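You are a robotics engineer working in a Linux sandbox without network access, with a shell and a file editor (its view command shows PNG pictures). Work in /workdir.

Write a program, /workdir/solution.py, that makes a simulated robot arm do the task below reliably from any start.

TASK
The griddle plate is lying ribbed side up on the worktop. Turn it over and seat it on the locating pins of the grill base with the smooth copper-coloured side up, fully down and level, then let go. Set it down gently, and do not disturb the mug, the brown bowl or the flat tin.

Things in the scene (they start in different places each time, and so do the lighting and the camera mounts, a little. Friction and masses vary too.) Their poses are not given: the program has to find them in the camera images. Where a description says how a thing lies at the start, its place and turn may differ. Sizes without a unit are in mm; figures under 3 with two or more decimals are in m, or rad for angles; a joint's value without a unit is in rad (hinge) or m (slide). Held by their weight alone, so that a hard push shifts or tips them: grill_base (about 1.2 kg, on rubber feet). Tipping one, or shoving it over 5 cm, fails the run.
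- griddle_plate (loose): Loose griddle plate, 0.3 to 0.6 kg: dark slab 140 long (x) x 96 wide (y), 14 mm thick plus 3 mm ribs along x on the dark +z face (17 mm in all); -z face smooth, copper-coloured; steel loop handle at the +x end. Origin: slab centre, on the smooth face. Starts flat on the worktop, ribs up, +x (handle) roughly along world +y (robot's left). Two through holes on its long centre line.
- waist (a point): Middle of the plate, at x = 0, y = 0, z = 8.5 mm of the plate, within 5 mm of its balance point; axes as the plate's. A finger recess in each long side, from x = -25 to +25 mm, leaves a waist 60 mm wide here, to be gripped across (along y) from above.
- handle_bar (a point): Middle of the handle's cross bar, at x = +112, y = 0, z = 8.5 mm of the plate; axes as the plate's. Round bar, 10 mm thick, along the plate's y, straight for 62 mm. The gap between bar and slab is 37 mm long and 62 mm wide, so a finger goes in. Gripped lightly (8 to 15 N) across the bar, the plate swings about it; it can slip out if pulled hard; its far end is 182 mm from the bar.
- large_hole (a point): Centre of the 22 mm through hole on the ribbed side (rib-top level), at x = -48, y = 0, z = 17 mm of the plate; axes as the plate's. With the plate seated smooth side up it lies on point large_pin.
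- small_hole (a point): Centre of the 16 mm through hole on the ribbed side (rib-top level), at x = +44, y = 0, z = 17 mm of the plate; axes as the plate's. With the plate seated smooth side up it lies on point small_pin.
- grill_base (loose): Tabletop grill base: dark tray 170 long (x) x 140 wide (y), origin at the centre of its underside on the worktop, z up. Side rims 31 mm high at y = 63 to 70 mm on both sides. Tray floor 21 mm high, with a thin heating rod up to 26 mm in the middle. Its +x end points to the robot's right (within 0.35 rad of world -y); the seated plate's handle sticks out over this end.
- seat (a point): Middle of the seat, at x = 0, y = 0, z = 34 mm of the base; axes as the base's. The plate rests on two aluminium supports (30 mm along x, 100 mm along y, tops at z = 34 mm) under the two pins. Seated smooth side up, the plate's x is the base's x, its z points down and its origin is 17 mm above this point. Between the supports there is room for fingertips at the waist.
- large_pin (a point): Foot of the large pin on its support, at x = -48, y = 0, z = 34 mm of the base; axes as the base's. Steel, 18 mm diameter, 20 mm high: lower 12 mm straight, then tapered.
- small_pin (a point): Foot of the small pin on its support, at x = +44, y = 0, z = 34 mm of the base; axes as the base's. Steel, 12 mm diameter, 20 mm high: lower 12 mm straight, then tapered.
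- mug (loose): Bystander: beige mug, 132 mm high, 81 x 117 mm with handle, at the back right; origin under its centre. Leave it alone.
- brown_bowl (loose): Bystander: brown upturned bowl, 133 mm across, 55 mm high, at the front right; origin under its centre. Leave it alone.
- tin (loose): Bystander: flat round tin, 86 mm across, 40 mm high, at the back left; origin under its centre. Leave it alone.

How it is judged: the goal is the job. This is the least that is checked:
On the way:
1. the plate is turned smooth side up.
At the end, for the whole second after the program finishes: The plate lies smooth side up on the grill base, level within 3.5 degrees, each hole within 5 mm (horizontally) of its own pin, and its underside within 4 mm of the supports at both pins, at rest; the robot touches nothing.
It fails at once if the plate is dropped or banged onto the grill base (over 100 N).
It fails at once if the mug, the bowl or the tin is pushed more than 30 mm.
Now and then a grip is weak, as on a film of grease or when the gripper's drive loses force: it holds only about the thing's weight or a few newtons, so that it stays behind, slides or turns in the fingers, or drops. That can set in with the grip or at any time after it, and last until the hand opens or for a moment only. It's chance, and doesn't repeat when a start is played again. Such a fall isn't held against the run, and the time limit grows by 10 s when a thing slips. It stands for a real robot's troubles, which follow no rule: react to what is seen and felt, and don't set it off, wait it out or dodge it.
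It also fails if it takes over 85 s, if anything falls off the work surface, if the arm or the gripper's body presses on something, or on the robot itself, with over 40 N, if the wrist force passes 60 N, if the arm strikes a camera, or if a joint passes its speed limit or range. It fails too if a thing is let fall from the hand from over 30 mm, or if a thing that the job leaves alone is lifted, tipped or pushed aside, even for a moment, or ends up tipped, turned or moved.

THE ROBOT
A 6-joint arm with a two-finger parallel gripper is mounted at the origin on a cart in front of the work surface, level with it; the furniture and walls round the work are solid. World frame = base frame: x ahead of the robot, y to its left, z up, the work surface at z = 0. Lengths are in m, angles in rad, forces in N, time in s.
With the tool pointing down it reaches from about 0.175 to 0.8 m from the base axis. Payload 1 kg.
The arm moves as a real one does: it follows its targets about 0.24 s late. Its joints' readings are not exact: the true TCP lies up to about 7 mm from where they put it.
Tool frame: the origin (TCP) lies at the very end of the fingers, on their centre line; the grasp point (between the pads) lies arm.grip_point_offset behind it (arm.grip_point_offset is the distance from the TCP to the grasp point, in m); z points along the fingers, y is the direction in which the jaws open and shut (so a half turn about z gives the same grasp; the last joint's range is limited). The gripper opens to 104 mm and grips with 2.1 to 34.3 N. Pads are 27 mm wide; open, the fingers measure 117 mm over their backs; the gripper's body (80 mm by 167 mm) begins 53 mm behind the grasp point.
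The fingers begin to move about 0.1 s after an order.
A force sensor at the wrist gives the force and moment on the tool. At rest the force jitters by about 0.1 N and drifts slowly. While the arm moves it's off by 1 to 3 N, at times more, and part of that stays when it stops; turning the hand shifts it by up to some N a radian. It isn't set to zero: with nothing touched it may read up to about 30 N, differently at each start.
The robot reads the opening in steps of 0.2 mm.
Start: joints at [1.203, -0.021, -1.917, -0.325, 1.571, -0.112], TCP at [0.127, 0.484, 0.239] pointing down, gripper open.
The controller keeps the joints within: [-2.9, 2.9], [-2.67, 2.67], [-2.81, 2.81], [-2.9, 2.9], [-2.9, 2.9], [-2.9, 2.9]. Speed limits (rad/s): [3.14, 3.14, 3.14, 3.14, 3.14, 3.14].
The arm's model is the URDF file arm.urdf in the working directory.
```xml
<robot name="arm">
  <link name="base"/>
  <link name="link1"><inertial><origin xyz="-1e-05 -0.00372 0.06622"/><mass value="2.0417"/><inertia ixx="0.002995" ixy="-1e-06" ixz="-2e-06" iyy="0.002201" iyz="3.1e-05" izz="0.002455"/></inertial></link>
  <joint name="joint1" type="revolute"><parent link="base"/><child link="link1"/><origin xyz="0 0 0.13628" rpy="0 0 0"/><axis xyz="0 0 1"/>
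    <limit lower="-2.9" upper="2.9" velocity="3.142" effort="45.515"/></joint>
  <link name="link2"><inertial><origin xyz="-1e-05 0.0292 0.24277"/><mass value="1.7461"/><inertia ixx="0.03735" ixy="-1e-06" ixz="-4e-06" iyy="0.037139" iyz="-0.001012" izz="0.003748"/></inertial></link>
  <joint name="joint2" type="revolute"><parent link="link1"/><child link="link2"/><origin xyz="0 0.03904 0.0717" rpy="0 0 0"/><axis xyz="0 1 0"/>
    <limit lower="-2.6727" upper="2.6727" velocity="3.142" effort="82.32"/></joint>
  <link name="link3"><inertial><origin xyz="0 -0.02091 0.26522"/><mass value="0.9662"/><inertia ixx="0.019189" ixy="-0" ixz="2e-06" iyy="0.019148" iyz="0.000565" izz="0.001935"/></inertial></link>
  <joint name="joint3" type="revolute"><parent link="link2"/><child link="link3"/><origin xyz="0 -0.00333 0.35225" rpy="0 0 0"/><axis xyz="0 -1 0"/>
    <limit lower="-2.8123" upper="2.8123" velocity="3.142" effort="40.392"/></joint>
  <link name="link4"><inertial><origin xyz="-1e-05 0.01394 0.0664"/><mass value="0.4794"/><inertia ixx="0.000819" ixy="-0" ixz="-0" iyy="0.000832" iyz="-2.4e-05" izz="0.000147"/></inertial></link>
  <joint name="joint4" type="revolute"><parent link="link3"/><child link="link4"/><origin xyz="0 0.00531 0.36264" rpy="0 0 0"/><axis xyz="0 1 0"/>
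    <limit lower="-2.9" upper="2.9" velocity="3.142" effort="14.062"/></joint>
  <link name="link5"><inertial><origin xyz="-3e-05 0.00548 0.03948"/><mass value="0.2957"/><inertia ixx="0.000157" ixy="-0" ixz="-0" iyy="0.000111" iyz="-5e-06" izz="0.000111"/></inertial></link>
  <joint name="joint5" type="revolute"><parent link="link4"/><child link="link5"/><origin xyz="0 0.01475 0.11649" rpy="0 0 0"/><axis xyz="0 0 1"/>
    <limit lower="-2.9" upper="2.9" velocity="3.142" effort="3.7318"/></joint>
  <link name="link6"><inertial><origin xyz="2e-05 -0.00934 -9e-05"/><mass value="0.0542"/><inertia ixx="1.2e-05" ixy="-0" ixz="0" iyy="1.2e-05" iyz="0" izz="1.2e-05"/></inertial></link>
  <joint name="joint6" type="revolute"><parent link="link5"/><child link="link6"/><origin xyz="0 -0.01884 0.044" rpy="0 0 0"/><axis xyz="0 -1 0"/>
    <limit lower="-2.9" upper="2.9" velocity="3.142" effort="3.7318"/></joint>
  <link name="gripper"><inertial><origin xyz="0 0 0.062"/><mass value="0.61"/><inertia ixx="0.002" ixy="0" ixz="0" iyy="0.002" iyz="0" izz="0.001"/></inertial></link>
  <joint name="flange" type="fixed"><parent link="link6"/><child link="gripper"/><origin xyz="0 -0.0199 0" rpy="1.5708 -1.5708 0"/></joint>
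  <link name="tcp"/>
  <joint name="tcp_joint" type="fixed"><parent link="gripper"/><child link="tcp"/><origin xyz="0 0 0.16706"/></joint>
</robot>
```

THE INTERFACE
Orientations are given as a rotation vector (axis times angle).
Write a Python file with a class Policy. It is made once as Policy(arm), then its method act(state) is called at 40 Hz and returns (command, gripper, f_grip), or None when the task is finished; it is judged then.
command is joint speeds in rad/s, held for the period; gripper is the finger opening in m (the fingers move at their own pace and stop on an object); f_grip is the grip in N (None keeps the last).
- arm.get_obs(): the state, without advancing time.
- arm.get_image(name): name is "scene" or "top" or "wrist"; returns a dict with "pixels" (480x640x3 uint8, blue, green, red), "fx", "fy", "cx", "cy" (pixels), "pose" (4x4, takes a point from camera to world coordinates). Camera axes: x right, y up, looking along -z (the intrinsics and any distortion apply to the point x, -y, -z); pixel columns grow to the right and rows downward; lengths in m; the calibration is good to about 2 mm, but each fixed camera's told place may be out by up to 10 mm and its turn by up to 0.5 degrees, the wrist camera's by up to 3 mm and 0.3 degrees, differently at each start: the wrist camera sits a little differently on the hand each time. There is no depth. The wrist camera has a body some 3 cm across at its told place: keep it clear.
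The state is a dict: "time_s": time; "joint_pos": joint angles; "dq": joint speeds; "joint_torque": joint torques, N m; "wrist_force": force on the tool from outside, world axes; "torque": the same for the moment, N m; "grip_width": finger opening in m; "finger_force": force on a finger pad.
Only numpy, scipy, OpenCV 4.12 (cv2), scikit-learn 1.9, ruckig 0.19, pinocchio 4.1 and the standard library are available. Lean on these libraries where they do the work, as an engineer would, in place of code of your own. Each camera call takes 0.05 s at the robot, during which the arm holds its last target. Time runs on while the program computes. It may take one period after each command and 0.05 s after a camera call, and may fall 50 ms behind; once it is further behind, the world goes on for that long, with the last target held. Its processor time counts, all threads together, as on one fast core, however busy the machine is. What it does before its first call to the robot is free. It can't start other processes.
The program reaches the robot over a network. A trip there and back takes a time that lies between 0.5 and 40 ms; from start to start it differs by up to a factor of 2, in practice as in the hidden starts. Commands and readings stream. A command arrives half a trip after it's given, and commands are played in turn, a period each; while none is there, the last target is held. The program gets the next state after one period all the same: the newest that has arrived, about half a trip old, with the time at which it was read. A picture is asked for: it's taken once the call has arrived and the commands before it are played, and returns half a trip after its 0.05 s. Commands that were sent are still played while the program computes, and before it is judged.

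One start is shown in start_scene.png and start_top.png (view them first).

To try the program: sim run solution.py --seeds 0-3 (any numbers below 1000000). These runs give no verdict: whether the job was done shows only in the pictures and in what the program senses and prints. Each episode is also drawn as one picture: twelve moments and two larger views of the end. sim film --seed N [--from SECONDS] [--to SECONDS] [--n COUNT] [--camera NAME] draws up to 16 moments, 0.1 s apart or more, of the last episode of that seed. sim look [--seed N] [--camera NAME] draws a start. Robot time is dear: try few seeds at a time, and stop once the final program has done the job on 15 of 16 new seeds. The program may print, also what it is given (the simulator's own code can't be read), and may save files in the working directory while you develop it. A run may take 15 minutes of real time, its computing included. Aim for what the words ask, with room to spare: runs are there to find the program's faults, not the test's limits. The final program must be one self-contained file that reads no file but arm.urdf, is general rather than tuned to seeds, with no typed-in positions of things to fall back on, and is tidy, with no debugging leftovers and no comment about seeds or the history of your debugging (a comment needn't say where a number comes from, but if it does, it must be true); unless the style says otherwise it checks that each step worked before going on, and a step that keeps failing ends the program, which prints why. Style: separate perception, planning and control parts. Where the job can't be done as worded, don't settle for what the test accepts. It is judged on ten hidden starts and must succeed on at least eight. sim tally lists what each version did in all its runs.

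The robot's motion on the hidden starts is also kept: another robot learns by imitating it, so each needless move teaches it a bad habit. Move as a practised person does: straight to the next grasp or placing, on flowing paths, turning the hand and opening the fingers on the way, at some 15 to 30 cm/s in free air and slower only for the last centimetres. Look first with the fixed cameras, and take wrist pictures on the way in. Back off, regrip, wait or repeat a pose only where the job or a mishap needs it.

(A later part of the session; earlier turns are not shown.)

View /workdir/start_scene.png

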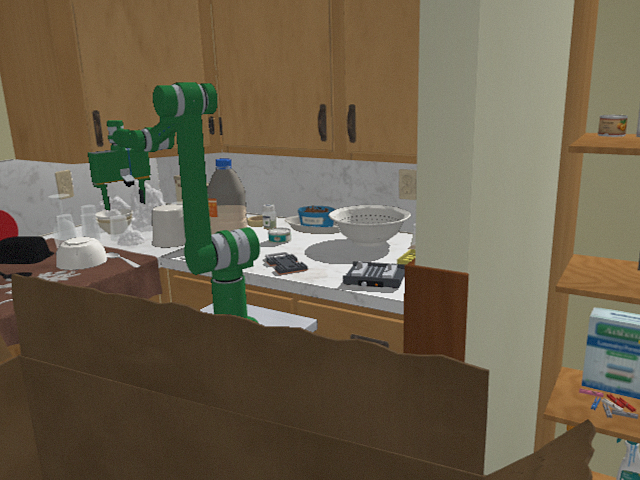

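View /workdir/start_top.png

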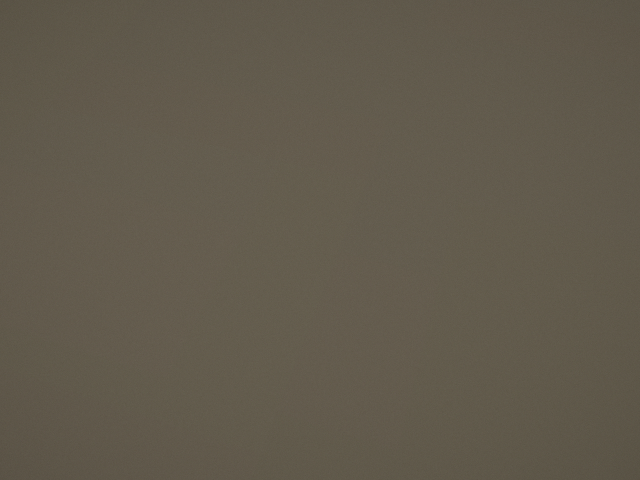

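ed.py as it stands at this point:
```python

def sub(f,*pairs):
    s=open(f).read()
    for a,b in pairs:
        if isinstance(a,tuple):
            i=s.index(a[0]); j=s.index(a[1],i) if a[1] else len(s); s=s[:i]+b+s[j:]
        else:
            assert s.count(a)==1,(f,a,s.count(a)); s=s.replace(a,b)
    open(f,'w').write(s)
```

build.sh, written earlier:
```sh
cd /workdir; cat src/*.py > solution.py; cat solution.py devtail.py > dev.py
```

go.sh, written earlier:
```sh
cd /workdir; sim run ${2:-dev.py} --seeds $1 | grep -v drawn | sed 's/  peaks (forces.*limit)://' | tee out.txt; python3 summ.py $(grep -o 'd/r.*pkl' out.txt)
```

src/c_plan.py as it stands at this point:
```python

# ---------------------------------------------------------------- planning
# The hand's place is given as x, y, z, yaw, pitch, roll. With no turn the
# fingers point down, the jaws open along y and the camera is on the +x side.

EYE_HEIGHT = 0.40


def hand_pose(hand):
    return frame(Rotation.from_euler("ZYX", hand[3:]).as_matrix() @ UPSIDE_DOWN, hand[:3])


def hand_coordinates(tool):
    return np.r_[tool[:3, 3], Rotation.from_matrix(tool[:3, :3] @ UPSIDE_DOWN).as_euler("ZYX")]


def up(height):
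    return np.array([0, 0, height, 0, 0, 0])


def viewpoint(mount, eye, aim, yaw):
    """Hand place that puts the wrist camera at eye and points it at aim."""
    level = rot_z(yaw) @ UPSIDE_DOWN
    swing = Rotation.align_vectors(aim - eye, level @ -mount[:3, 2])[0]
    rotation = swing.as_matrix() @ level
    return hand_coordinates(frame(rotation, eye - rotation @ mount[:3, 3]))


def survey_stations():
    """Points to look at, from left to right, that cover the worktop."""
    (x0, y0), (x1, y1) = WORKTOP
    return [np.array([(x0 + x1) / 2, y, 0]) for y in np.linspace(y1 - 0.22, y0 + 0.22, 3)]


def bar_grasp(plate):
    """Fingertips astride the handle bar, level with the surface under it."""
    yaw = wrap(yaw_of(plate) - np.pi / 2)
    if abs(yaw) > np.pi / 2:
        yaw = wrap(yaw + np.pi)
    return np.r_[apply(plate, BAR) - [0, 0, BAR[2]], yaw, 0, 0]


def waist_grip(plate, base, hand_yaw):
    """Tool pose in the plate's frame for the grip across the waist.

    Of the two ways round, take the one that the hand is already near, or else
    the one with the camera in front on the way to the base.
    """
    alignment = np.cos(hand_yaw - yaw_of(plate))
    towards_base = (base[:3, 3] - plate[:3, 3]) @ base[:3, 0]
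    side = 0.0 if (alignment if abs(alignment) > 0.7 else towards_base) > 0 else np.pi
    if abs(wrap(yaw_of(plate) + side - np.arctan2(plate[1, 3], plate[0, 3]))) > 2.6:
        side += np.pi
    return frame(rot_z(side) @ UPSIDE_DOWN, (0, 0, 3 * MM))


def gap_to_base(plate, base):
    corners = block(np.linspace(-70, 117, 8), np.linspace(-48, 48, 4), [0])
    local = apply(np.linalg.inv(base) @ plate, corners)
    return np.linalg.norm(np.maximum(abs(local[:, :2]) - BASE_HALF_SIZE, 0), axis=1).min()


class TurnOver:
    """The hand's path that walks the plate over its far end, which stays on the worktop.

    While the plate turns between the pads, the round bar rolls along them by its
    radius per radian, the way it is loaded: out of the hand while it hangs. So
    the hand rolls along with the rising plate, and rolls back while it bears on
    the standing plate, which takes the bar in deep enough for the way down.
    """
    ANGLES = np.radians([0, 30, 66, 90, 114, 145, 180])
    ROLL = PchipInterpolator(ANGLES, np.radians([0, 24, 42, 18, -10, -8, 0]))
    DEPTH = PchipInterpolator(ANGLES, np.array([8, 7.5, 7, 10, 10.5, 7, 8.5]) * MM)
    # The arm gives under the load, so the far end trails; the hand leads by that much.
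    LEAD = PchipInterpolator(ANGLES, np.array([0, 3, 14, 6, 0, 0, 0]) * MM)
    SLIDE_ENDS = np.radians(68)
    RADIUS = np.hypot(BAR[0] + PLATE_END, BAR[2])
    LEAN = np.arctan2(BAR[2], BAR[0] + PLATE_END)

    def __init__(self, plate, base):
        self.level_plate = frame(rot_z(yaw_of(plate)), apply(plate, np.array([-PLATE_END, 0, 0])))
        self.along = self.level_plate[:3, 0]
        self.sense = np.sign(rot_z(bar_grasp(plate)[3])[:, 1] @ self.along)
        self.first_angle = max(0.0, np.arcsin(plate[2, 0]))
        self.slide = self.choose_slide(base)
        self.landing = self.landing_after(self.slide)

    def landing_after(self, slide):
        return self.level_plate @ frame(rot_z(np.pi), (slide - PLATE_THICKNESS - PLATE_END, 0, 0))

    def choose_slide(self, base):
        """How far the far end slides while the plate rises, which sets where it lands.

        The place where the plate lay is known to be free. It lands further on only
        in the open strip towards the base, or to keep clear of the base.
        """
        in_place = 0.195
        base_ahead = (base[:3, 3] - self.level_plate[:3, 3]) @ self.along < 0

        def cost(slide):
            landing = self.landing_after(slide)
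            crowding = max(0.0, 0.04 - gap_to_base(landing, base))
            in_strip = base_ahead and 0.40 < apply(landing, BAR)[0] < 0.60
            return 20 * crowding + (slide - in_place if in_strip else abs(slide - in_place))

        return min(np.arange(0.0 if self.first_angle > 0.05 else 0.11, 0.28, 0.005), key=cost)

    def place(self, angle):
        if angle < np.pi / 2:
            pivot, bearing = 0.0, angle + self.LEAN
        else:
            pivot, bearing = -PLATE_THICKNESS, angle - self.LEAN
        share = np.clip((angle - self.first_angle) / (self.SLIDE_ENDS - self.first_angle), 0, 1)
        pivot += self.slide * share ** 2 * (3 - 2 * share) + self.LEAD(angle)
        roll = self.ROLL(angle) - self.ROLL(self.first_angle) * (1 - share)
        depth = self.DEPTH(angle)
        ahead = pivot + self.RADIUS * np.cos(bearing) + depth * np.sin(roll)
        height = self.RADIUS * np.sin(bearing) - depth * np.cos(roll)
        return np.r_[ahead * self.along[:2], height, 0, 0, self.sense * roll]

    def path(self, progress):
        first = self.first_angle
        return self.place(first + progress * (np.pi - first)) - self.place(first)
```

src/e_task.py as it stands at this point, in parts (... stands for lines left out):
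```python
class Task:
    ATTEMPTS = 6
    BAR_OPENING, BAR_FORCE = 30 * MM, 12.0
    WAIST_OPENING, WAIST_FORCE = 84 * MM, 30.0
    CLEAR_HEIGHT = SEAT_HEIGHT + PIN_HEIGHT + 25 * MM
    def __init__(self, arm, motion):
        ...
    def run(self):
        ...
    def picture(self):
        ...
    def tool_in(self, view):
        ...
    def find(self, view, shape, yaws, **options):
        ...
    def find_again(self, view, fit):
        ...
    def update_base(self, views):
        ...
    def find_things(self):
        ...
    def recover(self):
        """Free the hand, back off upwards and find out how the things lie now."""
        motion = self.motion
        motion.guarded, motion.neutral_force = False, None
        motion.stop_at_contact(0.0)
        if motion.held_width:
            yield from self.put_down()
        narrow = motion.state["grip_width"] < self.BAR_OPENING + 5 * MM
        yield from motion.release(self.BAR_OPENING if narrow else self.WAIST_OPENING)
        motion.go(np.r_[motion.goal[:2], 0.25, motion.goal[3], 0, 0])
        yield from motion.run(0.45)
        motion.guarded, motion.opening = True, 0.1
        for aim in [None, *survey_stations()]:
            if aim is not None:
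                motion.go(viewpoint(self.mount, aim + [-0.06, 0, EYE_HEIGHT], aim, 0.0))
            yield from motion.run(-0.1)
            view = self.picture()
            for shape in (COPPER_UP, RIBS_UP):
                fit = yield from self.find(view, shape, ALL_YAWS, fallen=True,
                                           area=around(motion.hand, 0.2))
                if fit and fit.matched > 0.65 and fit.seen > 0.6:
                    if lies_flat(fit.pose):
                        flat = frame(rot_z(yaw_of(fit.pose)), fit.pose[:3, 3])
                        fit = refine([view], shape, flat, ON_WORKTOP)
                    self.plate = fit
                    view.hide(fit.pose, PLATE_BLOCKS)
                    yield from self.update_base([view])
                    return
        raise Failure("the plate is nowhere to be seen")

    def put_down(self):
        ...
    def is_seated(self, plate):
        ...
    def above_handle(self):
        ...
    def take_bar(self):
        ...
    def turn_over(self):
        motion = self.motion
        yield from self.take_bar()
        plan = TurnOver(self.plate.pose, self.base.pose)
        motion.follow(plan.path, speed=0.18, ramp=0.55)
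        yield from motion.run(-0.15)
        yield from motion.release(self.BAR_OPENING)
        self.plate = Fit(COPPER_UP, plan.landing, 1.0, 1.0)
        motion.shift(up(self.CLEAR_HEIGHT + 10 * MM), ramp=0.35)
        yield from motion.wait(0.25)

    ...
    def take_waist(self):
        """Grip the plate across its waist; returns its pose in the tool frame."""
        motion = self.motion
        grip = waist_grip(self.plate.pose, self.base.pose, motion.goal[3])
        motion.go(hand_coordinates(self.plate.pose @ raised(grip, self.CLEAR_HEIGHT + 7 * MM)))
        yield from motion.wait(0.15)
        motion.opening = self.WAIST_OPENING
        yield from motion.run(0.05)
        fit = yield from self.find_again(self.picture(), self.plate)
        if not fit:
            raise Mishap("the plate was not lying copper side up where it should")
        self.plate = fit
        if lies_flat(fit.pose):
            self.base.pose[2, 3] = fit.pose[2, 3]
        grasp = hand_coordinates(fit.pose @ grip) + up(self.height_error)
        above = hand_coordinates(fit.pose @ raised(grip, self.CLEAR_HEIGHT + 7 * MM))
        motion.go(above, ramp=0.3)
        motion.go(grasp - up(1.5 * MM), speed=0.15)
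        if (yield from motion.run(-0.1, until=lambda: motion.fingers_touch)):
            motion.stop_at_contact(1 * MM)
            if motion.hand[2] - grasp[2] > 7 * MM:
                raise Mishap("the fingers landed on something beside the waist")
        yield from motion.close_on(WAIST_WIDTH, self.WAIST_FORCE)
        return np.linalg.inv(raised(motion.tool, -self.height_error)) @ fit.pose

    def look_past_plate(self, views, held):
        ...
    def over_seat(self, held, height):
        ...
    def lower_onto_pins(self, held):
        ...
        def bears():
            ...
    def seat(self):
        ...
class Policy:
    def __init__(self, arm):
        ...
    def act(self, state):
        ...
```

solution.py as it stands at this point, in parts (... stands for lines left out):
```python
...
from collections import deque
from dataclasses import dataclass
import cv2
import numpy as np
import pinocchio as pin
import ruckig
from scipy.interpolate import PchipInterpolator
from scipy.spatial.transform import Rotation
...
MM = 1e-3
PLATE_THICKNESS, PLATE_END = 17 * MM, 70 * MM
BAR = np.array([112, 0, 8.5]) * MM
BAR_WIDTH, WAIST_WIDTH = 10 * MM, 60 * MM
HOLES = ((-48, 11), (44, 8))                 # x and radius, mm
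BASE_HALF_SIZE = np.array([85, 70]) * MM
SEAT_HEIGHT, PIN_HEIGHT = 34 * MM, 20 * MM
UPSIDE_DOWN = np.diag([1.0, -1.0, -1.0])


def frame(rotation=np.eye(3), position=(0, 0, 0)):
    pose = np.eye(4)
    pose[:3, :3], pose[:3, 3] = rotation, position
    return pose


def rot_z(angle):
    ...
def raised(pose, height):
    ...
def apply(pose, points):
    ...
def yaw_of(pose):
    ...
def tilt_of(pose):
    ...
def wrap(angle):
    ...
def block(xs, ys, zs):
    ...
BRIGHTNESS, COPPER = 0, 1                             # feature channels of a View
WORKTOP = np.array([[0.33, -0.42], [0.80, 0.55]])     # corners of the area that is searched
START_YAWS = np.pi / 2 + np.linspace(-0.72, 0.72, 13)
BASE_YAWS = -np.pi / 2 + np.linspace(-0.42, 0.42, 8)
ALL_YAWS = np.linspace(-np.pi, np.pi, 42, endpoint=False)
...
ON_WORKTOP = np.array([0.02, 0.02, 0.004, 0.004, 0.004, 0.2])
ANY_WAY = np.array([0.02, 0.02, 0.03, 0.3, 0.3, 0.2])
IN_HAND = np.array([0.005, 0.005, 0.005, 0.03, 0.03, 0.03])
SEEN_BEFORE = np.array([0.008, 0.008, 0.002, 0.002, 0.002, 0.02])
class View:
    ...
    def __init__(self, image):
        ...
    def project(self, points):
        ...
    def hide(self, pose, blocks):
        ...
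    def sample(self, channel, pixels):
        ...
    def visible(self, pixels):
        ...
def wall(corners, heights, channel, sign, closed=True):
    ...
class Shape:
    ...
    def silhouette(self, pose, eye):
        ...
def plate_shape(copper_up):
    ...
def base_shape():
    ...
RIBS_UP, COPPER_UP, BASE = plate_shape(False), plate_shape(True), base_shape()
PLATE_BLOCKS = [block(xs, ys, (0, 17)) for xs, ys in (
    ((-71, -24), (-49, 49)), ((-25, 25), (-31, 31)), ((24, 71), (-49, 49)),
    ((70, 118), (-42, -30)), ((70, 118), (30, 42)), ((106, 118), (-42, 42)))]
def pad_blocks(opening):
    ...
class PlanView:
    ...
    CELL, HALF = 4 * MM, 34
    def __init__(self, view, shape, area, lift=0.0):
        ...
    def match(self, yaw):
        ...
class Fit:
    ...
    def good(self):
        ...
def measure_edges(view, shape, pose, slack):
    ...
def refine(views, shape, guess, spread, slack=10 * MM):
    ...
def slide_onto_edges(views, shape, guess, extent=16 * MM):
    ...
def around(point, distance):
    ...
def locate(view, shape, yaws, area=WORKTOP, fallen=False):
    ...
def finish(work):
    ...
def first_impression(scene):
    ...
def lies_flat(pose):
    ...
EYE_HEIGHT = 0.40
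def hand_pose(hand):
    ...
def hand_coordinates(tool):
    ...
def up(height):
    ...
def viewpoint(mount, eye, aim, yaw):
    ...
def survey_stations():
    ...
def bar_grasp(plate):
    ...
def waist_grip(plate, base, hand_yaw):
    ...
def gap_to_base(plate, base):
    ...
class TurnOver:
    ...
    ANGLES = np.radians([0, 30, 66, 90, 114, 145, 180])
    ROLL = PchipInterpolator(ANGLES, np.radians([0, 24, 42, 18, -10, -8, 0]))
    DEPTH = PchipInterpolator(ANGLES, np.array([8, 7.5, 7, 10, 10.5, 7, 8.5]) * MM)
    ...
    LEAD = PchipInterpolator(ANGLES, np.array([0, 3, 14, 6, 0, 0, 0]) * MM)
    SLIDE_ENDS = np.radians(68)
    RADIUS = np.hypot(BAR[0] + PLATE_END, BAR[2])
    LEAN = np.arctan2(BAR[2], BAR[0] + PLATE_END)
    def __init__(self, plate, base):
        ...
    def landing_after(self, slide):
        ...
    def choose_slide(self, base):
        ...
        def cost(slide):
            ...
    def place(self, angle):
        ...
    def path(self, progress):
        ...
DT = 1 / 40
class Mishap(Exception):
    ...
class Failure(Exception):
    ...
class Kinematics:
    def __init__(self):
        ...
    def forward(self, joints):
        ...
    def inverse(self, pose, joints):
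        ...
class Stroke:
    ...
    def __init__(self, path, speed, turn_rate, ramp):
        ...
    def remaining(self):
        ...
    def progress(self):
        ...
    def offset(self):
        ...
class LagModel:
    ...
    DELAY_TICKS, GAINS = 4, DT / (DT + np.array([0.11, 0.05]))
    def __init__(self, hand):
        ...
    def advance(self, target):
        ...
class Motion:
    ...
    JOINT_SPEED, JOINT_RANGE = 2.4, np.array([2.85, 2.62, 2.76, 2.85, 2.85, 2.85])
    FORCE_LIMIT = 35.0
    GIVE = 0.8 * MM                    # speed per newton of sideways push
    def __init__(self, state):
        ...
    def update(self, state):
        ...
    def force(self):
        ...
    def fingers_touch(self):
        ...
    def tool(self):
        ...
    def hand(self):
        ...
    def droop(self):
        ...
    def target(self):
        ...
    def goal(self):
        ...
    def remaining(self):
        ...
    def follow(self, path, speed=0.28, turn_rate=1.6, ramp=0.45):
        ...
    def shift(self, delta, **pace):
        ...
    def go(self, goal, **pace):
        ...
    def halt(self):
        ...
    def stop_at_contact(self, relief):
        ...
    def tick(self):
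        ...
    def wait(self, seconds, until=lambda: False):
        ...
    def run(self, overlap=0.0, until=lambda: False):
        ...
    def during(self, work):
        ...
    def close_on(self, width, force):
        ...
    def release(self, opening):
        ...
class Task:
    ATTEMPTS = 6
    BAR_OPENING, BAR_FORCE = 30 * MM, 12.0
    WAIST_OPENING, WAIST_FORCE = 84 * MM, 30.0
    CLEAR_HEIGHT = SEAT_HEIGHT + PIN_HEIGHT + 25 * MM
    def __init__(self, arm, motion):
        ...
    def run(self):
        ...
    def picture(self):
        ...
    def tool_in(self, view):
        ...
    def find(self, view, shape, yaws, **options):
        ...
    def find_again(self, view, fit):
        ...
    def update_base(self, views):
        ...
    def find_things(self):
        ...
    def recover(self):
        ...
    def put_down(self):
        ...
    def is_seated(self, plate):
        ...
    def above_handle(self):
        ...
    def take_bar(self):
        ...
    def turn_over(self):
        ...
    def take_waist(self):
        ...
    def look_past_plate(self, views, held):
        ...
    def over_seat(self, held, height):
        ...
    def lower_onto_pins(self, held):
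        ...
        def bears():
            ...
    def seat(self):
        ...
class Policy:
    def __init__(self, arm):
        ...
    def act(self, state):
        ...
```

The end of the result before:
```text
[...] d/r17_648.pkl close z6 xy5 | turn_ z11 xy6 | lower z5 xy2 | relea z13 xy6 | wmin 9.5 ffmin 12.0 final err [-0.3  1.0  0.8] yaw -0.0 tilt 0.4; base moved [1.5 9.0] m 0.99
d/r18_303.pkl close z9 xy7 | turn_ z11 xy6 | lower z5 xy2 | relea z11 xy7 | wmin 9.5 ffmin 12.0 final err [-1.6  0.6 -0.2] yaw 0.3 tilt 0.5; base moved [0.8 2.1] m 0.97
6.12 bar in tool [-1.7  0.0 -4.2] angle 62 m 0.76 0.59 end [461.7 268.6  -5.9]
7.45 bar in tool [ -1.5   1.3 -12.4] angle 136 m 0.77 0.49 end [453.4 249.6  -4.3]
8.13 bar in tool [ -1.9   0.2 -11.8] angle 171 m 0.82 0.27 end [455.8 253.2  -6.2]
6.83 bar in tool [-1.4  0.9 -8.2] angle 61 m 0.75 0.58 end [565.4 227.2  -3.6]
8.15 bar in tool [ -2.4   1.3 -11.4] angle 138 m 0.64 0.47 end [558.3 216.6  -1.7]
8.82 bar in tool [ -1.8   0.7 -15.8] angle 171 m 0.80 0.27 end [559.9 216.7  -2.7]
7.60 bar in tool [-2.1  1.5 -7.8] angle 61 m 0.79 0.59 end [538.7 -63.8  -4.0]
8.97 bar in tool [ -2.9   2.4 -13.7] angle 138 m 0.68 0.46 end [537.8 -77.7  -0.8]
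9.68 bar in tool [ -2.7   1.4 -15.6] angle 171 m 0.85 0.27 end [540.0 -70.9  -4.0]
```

```bash
cd /workdir; python3 show.py d/r19_1442.pkl 11 16 2 | tail -n +8 | head -90;  python3 show.py d/r18_303.pkl d/r19_1442.pkl | head -16
```

View /workdir/t.png

```text
  8 13.78 wrist  recover      copper   441.1   185.8  -7.2 yaw -103.76 tilt  0.98 -0.35 m 1.00 s 1.00 moved [-0.0  0.0 -0.0]
  8 13.78 wrist  recover      copper   441.3   185.7  -7.2 yaw -103.82 tilt  0.02 -0.02 m 1.00 s 1.00 moved [ 0.2 -0.1 -0.0]
  8 13.78 wrist  recover      base     490.2   -97.6  -6.6 yaw -101.89 tilt  0.08  0.07 m 0.00 s 0.00 moved [0.0 0.0 0.0]
  9 15.41 wrist  take_waist   copper   441.4   185.2  -6.9 yaw -103.80 tilt  0.07 -0.09 m 1.00 s 0.91 moved [ 0.1  3.5 -6.9]
 10 18.68 wrist  seat         copper   494.0   -29.1  69.6 yaw -102.11 tilt  0.36  0.36 m 0.95 s 0.39 moved [ 0.8 -0.5 -2.0]
 10 18.68 wrist  seat         base     507.3   -78.1  -7.0 yaw -102.24 tilt  0.07  0.05 m 1.00 s 0.29 moved [-0.9 -0.5 -0.1]
 11 19.21 wrist  seat         copper   507.7   -78.4  62.5 yaw -102.08 tilt  0.11  0.20 m 0.94 s 0.39 moved [-0.2  0.1  0.1]
 11 19.21 wrist  seat         base     507.0   -77.9  -6.3 yaw -102.18 tilt  0.04 -0.01 m 0.95 s 0.47 moved [-0.3  0.2  0.7]
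 12 21.88 wrist  seat         copper   507.3   -78.1  27.9 yaw -102.04 tilt  0.27 -0.23 m 0.95 s 0.80 moved [ 0.3 -0.2  0.3]
take_waist 11.01 [442.4 185.6  57.1] [-103.8    0.2    0.4] v   0 dr [2.4 0.3 2.1] F [0.0 0.0 0.0] w 84.0 0.0
take_waist 11.06 [442.4 185.6  50.5] [-103.8    0.2    0.4] v 133 dr [2.5 0.3 2.1] F [-0.0  0.9  0.1] w 84.0 0.0
take_waist 11.11 [442.4 185.6  43.6] [-103.8    0.2    0.4] v 138 dr [2.5 0.3 2.1] F [ 0.1 -0.8 -0.6] w 84.0 0.0
take_waist 11.16 [442.4 185.6  36.6] [-103.8    0.1    0.4] v 140 dr [2.5 0.3 2.0] F [ 0.2 -1.3  0.1] w 84.0 0.0
take_waist 11.21 [442.3 185.5  29.8] [-103.8    0.1    0.3] v 137 dr [2.4 0.2 2.0] F [-0.3 -1.1 -0.8] w 84.0 0.0
take_waist 11.26 [442.2 185.5  23.3] [-103.8    0.1    0.3] v 129 dr [2.3 0.2 2.0] F [ 0.2 -0.3 -0.5] w 84.0 0.0
take_waist 11.31 [442.0 185.4  17.6] [-103.8    0.1    0.3] v 115 dr [2.2 0.1 1.9] F [-0.1 -1.0 -1.2] w 84.0 0.0
take_waist 11.36 [441.9 185.3  12.7] [-103.8    0.1    0.3] v  97 dr [2.1 0.0 1.9] F [-0.5 -0.7 -1.2] w 84.0 0.0
take_waist 11.41 [441.9 185.2   8.9] [-103.8    0.1    0.3] v  77 dr [ 2.1 -0.1  1.8] F [ 0.2 -0.2 -1.5] w 84.0 0.0
take_waist 11.46 [441.8 185.0   6.0] [-103.8    0.1    0.3] v  58 dr [ 2.0 -0.3  1.8] F [ 0.8 -0.4 -0.9] w 84.0 0.0
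close_on   11.51 [441.9 184.8   3.9] [-103.9    0.1    0.3] v  42 dr [ 2.1 -0.5  1.8] F [ 1.1 -0.3 -1.4] w 84.0 0.0
close_on   11.56 [441.9 184.6   2.5] [-103.9    0.1    0.3] v  29 dr [ 2.1 -0.8  1.8] F [ 0.0 -0.7 -1.0] w 84.0 0.0
close_on   11.61 [442.0 184.4   1.5] [-103.9    0.1    0.3] v  20 dr [ 2.2 -1.0  1.8] F [ 0.2 -0.8 -0.9] w 84.0 0.0
close_on   11.66 [442.0 184.2   0.8] [-103.9    0.2    0.3] v  14 dr [ 2.2 -1.2  1.8] F [ 0.9 -0.4 -0.9] w 77.9 0.0
close_on   11.71 [442.0 184.3   0.4] [-103.9    0.2    0.3] v   9 dr [ 2.2 -1.1  1.8] F [ 0.8 -0.4 -0.9] w 66.3 0.0
close_on   11.76 [440.9 185.5  -0.2] [-103.7    0.3    0.2] v  34 dr [1.1 0.2 1.5] F [-2.1 -2.4  3.3] w 59.9 30.0
close_on   11.81 [440.9 185.5  -0.2] [-103.7    0.3    0.2] v   0 dr [1.2 0.2 1.7] F [-3.5 -3.4  6.1] w 59.9 30.0
seat       11.86 [441.0 185.5  -0.2] [-103.7    0.3    0.2] v   1 dr [1.2 0.2 1.8] F [-4.8 -3.6  7.3] w 59.9 30.1
seat       11.91 [441.0 185.5  -0.2] [-103.7    0.3    0.2] v   0 dr [1.2 0.2 1.9] F [-5.4 -3.3  7.6] w 59.9 30.1
seat       11.96 [441.0 185.6  -0.4] [-103.8    0.3    0.2] v   4 dr [1.2 0.3 1.8] F [-0.1 -1.4  1.2] w 59.9 24.6
seat       12.01 [441.0 185.7  -0.4] [-103.8    0.3    0.2] v   1 dr [1.2 0.3 1.7] F [-0.2 -1.2  1.1] w 59.9 22.4
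seat       12.06 [441.0 185.7  -0.4] [-103.8    0.3    0.2] v   0 dr [1.2 0.3 1.3] F [ 0.5 -0.4  0.3] w 59.9 22.2
seat       12.11 [440.7 185.2  -0.2] [-103.8    0.2    0.1] v  12 dr [ 0.9 -0.1  0.6] F [ 2.6 -0.3 -2.6] w 59.9 22.1
seat       12.16 [440.4 184.1   1.2] [-103.8   -0.1    0.1] v  35 dr [ 0.6 -1.3 -0.2] F [ 1.4 -0.8 -2.7] w 59.9 22.1
seat       12.21 [440.3 184.0   4.5] [-103.8   -0.1    0.1] v  67 dr [ 0.5 -1.3 -0.3] F [ 1.0 -0.9 -3.1] w 59.9 22.1
seat       12.26 [440.3 183.9   9.4] [-103.8   -0.2    0.1] v  99 dr [ 0.5 -1.4 -0.3] F [ 2.1  0.4 -2.9] w 59.7 22.1
seat       12.31 [439.4 185.9  15.6] [-103.7    0.1   -0.1] v 131 dr [-0.4  0.6 -0.5] F [ 1.0  0.4 -3.0] w 44.7 0.0
release    12.36 [439.4 187.3  23.4] [-103.2    0.1    0.1] v 159 dr [-0.4  2.0 -0.1] F [ 1.4 -0.9 -0.1] w 17.9 0.0
release    12.41 [440.0 186.3  31.5] [-103.4    0.1    0.1] v 164 dr [ 0.2  1.2 -0.1] F [ 0.2 -1.6 -1.5] w 6.4 0.0
release    12.46 [440.9 185.2  39.7] [-103.4    0.1    0.2] v 167 dr [ 0.9  0.6 -0.0] F [ 0.4 -0.9 -0.6] w 2.3 0.0
release    12.51 [441.4 184.6  46.7] [-103.4    0.1    0.3] v 141 dr [1.3 0.5 0.2] F [ 0.5 -1.9 -0.1] w 8.4 0.0
recover    12.56 [441.5 184.2  51.9] [-103.4    0.1    0.3] v 104 dr [1.3 0.5 0.4] F [ 0.2 -0.9 -0.7] w 19.7 0.0
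recover    12.61 [441.4 183.9  55.6] [-103.4    0.1    0.3] v  74 dr [1.1 0.5 0.4] F [ 0.6 -0.0 -0.7] w 26.3 0.0
recover    12.66 [441.2 183.8  58.2] [-103.5    0.1    0.3] v  52 dr [0.8 0.7 0.5] F [ 0.6 -0.4 -0.3] w 28.8 0.0
recover    12.71 [441.0 183.7  60.0] [-103.5    0.1    0.3] v  37 dr [0.7 0.7 0.6] F [ 0.4 -0.6 -0.8] w 29.5 0.0
recover    12.76 [440.9 183.7  61.5] [-103.5    0.0    0.3] v  29 dr [0.5 0.8 0.6] F [-0.0 -0.5 -0.6] w 29.7 0.0
recover    12.81 [440.8 183.5  63.0] [-103.5    0.0    0.2] v  30 dr [0.4 0.8 0.7] F [ 0.8 -1.1 -0.7] w 30.0 0.0
recover    12.86 [440.8 183.3  65.1] [-103.5    0.0    0.2] v  42 dr [0.3 0.6 0.7] F [ 0.3 -0.4 -1.1] w 30.0 0.0
recover    12.91 [440.8 183.0  68.3] [-103.6    0.0    0.2] v  64 dr [0.4 0.3 0.7] F [ 0.3 -1.3 -1.0] w 30.0 0.0
recover    12.96 [441.0 182.7  73.1] [-103.6    0.0    0.2] v  96 dr [0.6 0.0 0.7] F [ 0.0 -1.0 -1.1] w 30.0 0.0
recover    13.01 [441.4 182.3  79.6] [-103.7    0.0    0.2] v 131 dr [ 0.9 -0.4  0.7] F [ 1.2 -0.6 -0.2] w 30.0 0.0
recover    13.06 [441.8 181.8  87.8] [-103.7    0.0    0.2] v 165 dr [ 1.3 -0.9  0.6] F [-0.1 -1.7 -1.0] w 30.0 0.0
recover    13.11 [442.0 182.1  97.6] [-103.7    0.1    0.2] v 196 dr [ 1.6 -0.5  0.5] F [ 0.7  0.3 -2.2] w 30.0 0.0
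recover    13.16 [442.4 182.2 108.6] [-103.7    0.1    0.2] v 221 dr [ 2.0 -0.5  0.4] F [ 1.4 -2.0 -3.1] w 30.0 0.0
recover    13.21 [442.8 182.2 120.6] [-103.7    0.1    0.2] v 239 dr [ 2.3 -0.4  0.3] F [ 1.9  0.4 -2.1] w 30.0 0.0
recover    13.26 [443.1 182.3 133.2] [-103.7    0.1    0.3] v 252 dr [ 2.7 -0.3  0.3] F [ 0.5  0.7 -0.8] w 30.0 0.0
recover    13.31 [443.4 182.4 146.2] [-103.7    0.1    0.3] v 261 dr [ 2.9 -0.3  0.2] F [-0.5  0.3  0.2] w 30.0 0.0
recover    13.36 [443.6 182.4 159.6] [-103.7    0.1    0.3] v 267 dr [ 3.1 -0.2  0.2] F [-2.2  0.6 -0.8] w 32.0 0.0
recover    13.41 [443.7 182.5 173.1] [-103.7    0.1    0.3] v 270 dr [ 3.2 -0.2  0.2] F [ 0.2  0.7 -1.3] w 41.5 0.0
recover    13.46 [443.8 182.5 186.4] [-103.7    0.1    0.3] v 267 dr [ 3.3 -0.1  0.3] F [ 1.2 -0.7  0.3] w 54.3 0.0
recover    13.51 [443.8 182.6 199.2] [-103.7    0.1    0.4] v 256 dr [ 3.4 -0.0  0.4] F [-0.4 -0.4  0.1] w 68.1 0.0
recover    13.56 [443.8 182.7 211.0] [-103.7    0.2    0.4] v 236 dr [3.3 0.0 0.6] F [ 0.4 -0.5 -1.0] w 82.2 0.0
recover    13.61 [443.6 182.7 221.3] [-103.7    0.2    0.4] v 205 dr [3.1 0.1 0.9] F [ 0.3  0.4 -1.8] w 93.5 0.0
recover    13.66 [443.3 182.8 229.7] [-103.7    0.2    0.5] v 169 dr [2.8 0.2 1.1] F [-0.9 -0.3  0.3] w 97.8 0.0
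recover    13.71 [442.9 183.0 236.2] [-103.6    0.2    0.5] v 131 dr [2.4 0.3 1.2] F [-0.3 -0.6 -0.5] w 99.2 0.0
recover    13.76 [442.4 183.1 241.0] [-103.6    0.2    0.5] v  96 dr [1.9 0.5 1.3] F [-0.6 -1.7 -0.7] w 99.7 0.0
recover    13.86 [441.5 183.5 246.4] [-103.6    0.1    0.4] v  55 dr [1.1 0.9 1.2] F [ 0.9 -1.3 -0.8] w 99.9 0.0
recover    13.91 [441.2 183.8 247.9] [-103.5    0.2    0.3] v  31 dr [0.7 1.2 1.1] F [ 0.2 -0.5 -1.1] w 99.9 0.0
recover    13.96 [441.1 183.7 248.9] [-103.6    0.2    0.3] v  20 dr [0.6 1.1 1.0] F [ 0.1 -0.8 -0.5] w 100.1 0.0
recover    14.01 [441.2 183.2 249.6] [-103.6    0.1    0.4] v  18 dr [0.7 0.5 1.0] F [ 0.3 -0.7 -0.1] w 100.1 0.0
recover    14.06 [441.3 182.9 250.1] [-103.6    0.1    0.3] v  11 dr [0.8 0.3 1.0] F [ 0.4 -0.6 -0.8] w 100.1 0.0
recover    14.11 [441.3 182.8 250.5] [-103.6    0.1    0.3] v   8 dr [0.8 0.2 1.1] F [ 0.9 -0.6 -0.9] w 100.1 0.0
recover    14.16 [441.4 182.7 250.7] [-103.7    0.1    0.3] v   6 dr [0.9 0.1 1.1] F [ 0.8 -0.7 -0.7] w 100.1 0.0
recover    14.21 [441.4 182.6 250.9] [-103.7    0.1    0.4] v   4 dr [ 0.9 -0.0  1.2] F [ 0.4 -0.9 -0.4] w 100.1 0.0
recover    14.26 [441.4 182.6 251.1] [-103.7    0.1    0.4] v   3 dr [ 1.0 -0.1  1.3] F [ 0.5 -0.7 -0.6] w 100.1 0.0
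recover    14.31 [441.5 182.5 251.2] [-103.7    0.1    0.4] v   2 dr [ 1.0 -0.1  1.3] F [ 0.3 -0.6 -0.8] w 100.1 0.0
recover    14.36 [441.5 182.5 251.3] [-103.7    0.1    0.4] v   2 dr [ 1.0 -0.1  1.3] F [ 0.3 -0.9 -0.6] w 100.1 0.0
take_waist 14.41 [441.5 182.5 251.3] [-103.7    0.1    0.4] v   1 dr [ 1.0 -0.2  1.4] F [ 0.7 -0.7 -0.6] w 100.1 0.0
take_waist 14.46 [441.5 182.5 251.4] [-103.7    0.1    0.4] v   1 dr [ 1.0 -0.2  1.4] F [ 0.4 -1.0 -0.5] w 100.1 0.0
take_waist 14.51 [441.5 182.5 251.4] [-103.7    0.1    0.4] v   1 dr [ 1.1 -0.2  1.4] F [ 0.5 -1.0 -0.5] w 100.1 0.0
take_waist 14.56 [441.5 182.5 251.4] [-103.7    0.1    0.4] v   0 dr [ 1.0 -0.1  1.5] F [ 0.6 -0.8 -0.6] w 100.1 0.0
take_waist 14.61 [441.5 182.5 251.4] [-103.7    0.1    0.4] v   0 dr [ 1.0 -0.1  1.7] F [ 0.5 -0.8 -0.5] w 100.1 0.0
take_waist 14.66 [441.9 182.6 251.7] [-103.7    0.1    0.5] v  10 dr [ 1.4 -0.0  2.6] F [ 0.7 -0.8 -0.4] w 100.1 0.0
take_waist 14.71 [442.6 182.8 251.6] [-103.7    0.3    0.7] v  14 dr [2.1 0.1 4.0] F [ 0.0 -0.4 -0.4] w 93.8 0.0
take_waist 14.76 [442.8 182.9 249.1] [-103.7    0.3    0.7] v  50 dr [2.2 0.2 4.4] F [ 0.5 -1.6  0.0] w 87.4 0.0
take_waist 14.81 [442.8 183.0 244.2] [-103.7    0.3    0.7] v  97 dr [2.2 0.2 4.0] F [-0.1 -2.2  0.3] w 85.1 0.0
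take_waist 14.86 [442.9 183.1 237.5] [-103.7    0.3    0.6] v 135 dr [2.3 0.1 3.7] F [ 0.8 -1.5 -1.0] w 84.4 0.0
take_waist 14.91 [443.2 183.2 229.1] [-103.8    0.2    0.6] v 167 dr [2.6 0.1 3.6] F [ 1.5 -1.0 -2.0] w 84.2 0.0
take_waist 14.96 [443.5 183.3 219.2] [-103.8    0.2    0.6] v 198 dr [ 2.9 -0.0  3.5] F [-0.4 -0.2 -0.5] w 84.0 0.0
take_waist 15.01 [443.9 183.4 208.1] [-103.8    0.2    0.6] v 224 dr [ 3.2 -0.1  3.4] F [ 1.1 -1.6 -0.5] w 84.0 0.0
take_waist 15.06 [444.2 183.6 196.0] [-103.8    0.2    0.6] v 242 dr [ 3.5 -0.0  3.3] F [-0.0 -1.0 -1.2] w 84.0 0.0
d/r18_303.pkl
  0  0.00 scene               ribs     557.0  -176.4  -0.1 yaw   88.31 tilt  0.05  0.03 m 0.59 s 1.00 moved [ 7.0  3.6 -0.1]
  0  0.00 scene               base     564.4   352.0   0.5 yaw -111.45 tilt -0.02 -0.01 m 0.85 s 0.46 moved [-1.6  0.0  0.5]
  2  1.85 wrist  find_things  base     546.9   344.6  -3.6 yaw -109.20 tilt  0.14  0.15 m 1.00 s 0.93 moved [ 2.5 -3.4 -3.6]
  3  3.73 wrist  take_bar     ribs     540.2  -176.9  -3.1 yaw   88.39 tilt  0.08 -0.06 m 0.85 s 0.98 moved [-4.8 -0.5 -3.1]
  7 11.83 wrist  take_waist   copper   541.1  -140.1  -3.6 yaw  -90.98 tilt  0.06 -0.03 m 0.85 s 0.96 moved [-0.1 -1.1 -3.6]
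  8 15.93 wrist  seat         copper   548.8   287.0  77.2 yaw -107.34 tilt -0.04 -0.67 m 1.00 s 0.33 moved [ 1.5 -0.9  1.1]
  8 15.93 wrist  seat         base     547.5   347.0  -3.3 yaw -109.22 tilt  0.14  0.15 m 1.00 s 0.21 moved [0.6 0.4 0.3]
  9 16.48 wrist  seat         copper   548.5   344.2  66.1 yaw -109.18 tilt -0.23  0.01 m 1.00 s 0.33 moved [ 0.2 -0.1  0.0]
  9 16.48 wrist  seat         base     547.7   346.7  -2.8 yaw -109.25 tilt  0.15  0.19 m 0.97 s 0.49 moved [ 0.2 -0.3  0.5]
 10 19.28 wrist  seat         copper   548.9   348.1  30.9 yaw -108.94 tilt  0.08 -0.30 m 0.94 s 0.88 moved [ 1.2  1.4 -0.2]
d/r19_1442.pkl
  0  0.00 scene               ribs     435.3   201.3  -0.3 yaw   75.72 tilt  0.08  0.00 m 0.64 s 0.66 moved [ 5.3  9.3 -0.3]
  0  0.00 scene               base     495.8   -78.5   0.1 yaw -103.85 tilt  0.07 -0.01 m 0.81 s 1.00 moved [-2.2 -2.5  0.1]
  2  1.93 wrist  find_things  base     506.2   -81.6  -6.9 yaw -101.89 tilt  0.08  0.07 m 0.81 s 0.95 moved [-1.5 -3.1 -6.9]
  3  2.52 wrist  take_bar     ribs     444.5   196.4  -6.3 yaw   75.06 tilt  0.06 -0.01 m 0.93 s 1.00 moved [-2.8 -0.9 -6.3]
```

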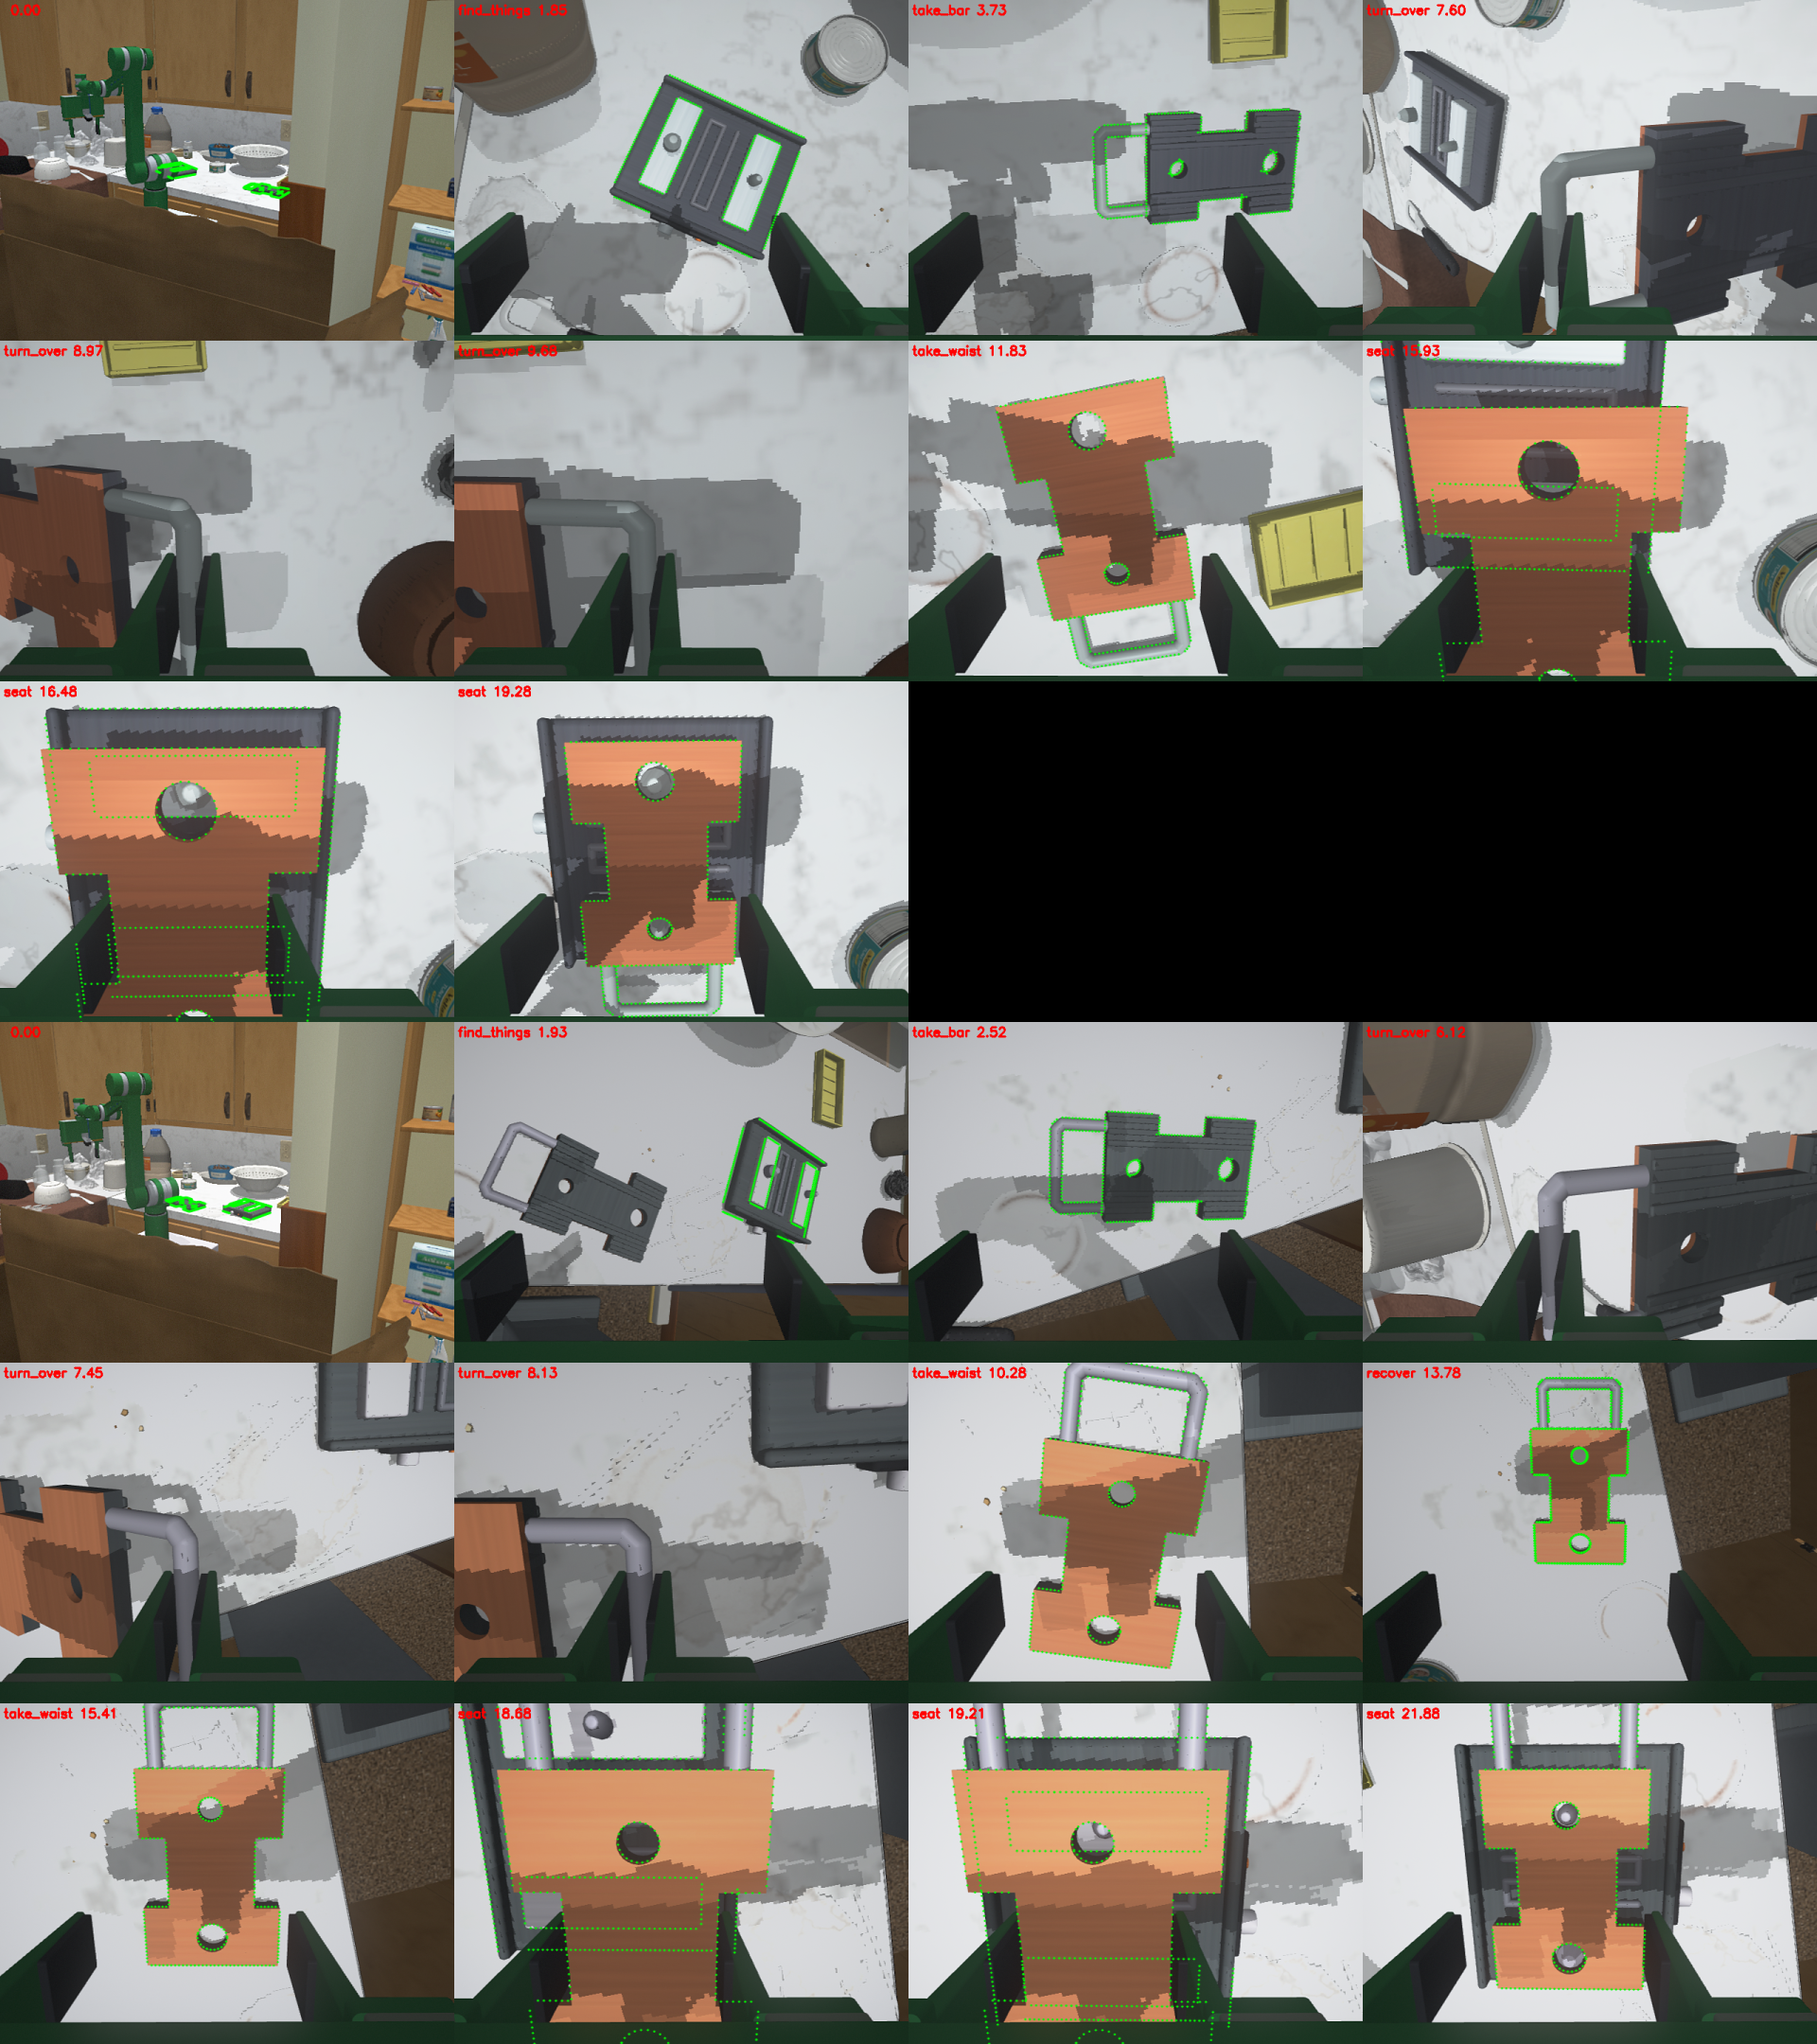

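```bash
cd /workdir; python3 - <<'E'
from ed import sub
sub('src/c_plan.py',('[8, 7.5, 7, 10, 10.5, 7, 8.5]','[8, 7.5, 7, 10, 9.5, 4, 8.5]'),('(0, 0, 3 * MM))','(0, 0, 0))'))
sub('src/e_task.py',('motion.go(grasp - up(1.5 * MM), speed=0.15)','motion.go(grasp, speed=0.15)'),
('''        if (yield from motion.run(-0.1, until=lambda: motion.fingers_touch)):
            motion.stop_at_contact(1 * MM)
            if motion.hand[2] - grasp[2] > 7 * MM:''','''        if (yield from motion.run(-0.15, until=lambda: motion.fingers_touch)):
            motion.stop_at_contact(1 * MM)
            if motion.hand[2] - grasp[2] > 10 * MM:'''),
('motion.go(np.r_[motion.goal[:2], 0.25, motion.goal[3], 0, 0])','yaw = motion.goal[3]\n        motion.go(np.r_[motion.goal[:2] + rot_z(yaw)[:2, 0] * 0.03, 0.25, yaw, 0, 0])'))
s=open('src/e_task.py').read().replace('self.CLEAR_HEIGHT + 7 * MM','self.CLEAR_HEIGHT + 10 * MM'); open('src/e_task.py','w').write(s)
E
sh build.sh; cat > inj.sh <<'E'
cd /workdir; sed "s/INJ=\[\]/INJ=[$2]/" dev.py > dev_inj.py; echo "== $2"; sh go.sh $1 dev_inj.py
E
sh inj.sh 3 "('turn_over',1.3,'drop')"; sh inj.sh 2 "('turn_over',1.8,'weak')"; sh inj.sh 5 "('turn_over',2.5,'drop'),('seat',1.3,'drop')"; sh inj.sh 8 "('seat',0.8,'weak')"
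```

```text
== ('turn_over',1.3,'drop')
seed 3: ran (18.67 s, 0.07 s of it while the program computed)
 {'wrist_N': 14.8, 'joint_speed': 0.3}
  printed:
    At 7.0 s the plate slipped out of the hand.
    Giving up: the plate is nowhere to be seen.
    d/r20_581.pkl end 17.4
1 run
d/r20_581.pkl close z14 xy9 | turn_ z1 xy3 | relea z3 xy4 | wmin 9.5 ffmin 12.0 final err [287.7 250.6 -24.5] yaw -74.7 tilt 1.6; base moved [0.0 0.0] m 1.00
== ('turn_over',1.8,'weak')
seed 2: ran (18.41 s, 0.05 s of it while the program computed)
 {'wrist_N': 11.8, 'joint_speed': 0.57}
  printed:
    The plate is seated.
    d/r21_47.pkl end 17.1
1 run
d/r21_47.pkl close z7 xy4 | turn_ z7 xy4 | lower z3 xy2 | relea z15 xy9 | wmin 9.5 ffmin 2.1 final err [-0.4  0.9  0.8] yaw 0.3 tilt 0.7; base moved [3.8 8.0] m 0.77
== ('turn_over',2.5,'drop'),('seat',1.3,'drop')
seed 5: ran (24.61 s)
 {'wrist_N': 14.65, 'joint_speed': 0.44}
  printed:
    At 14.2 s the plate slipped out of the hand.
    The plate is seated.
    d/r22_286.pkl end 23.3
1 run
d/r22_286.pkl close z10 xy8 | turn_ z13 xy7 | lower z4 xy2 | relea z13 xy8 | wmin 9.5 ffmin 0.3 final err [-0.1  1.0  0.3] yaw -0.0 tilt 0.3; base moved [-1.0  2.6] m 1.00
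== ('seat',0.8,'weak')
seed 8: ran (23.86 s)
 {'wrist_N': 12.98, 'joint_speed': 0.58}
  printed:
    At 12.8 s the plate slipped out of the hand.
    The plate is seated.
    d/r23_23.pkl end 22.5
1 run
d/r23_23.pkl close z10 xy7 | turn_ z14 xy7 | lower z1 xy2 | relea z14 xy8 | wmin 9.5 ffmin 12.0 final err [0.5 0.3 1.4] yaw -0.2 tilt 0.3; base moved [ 3.0 10.2] m 0.95
```

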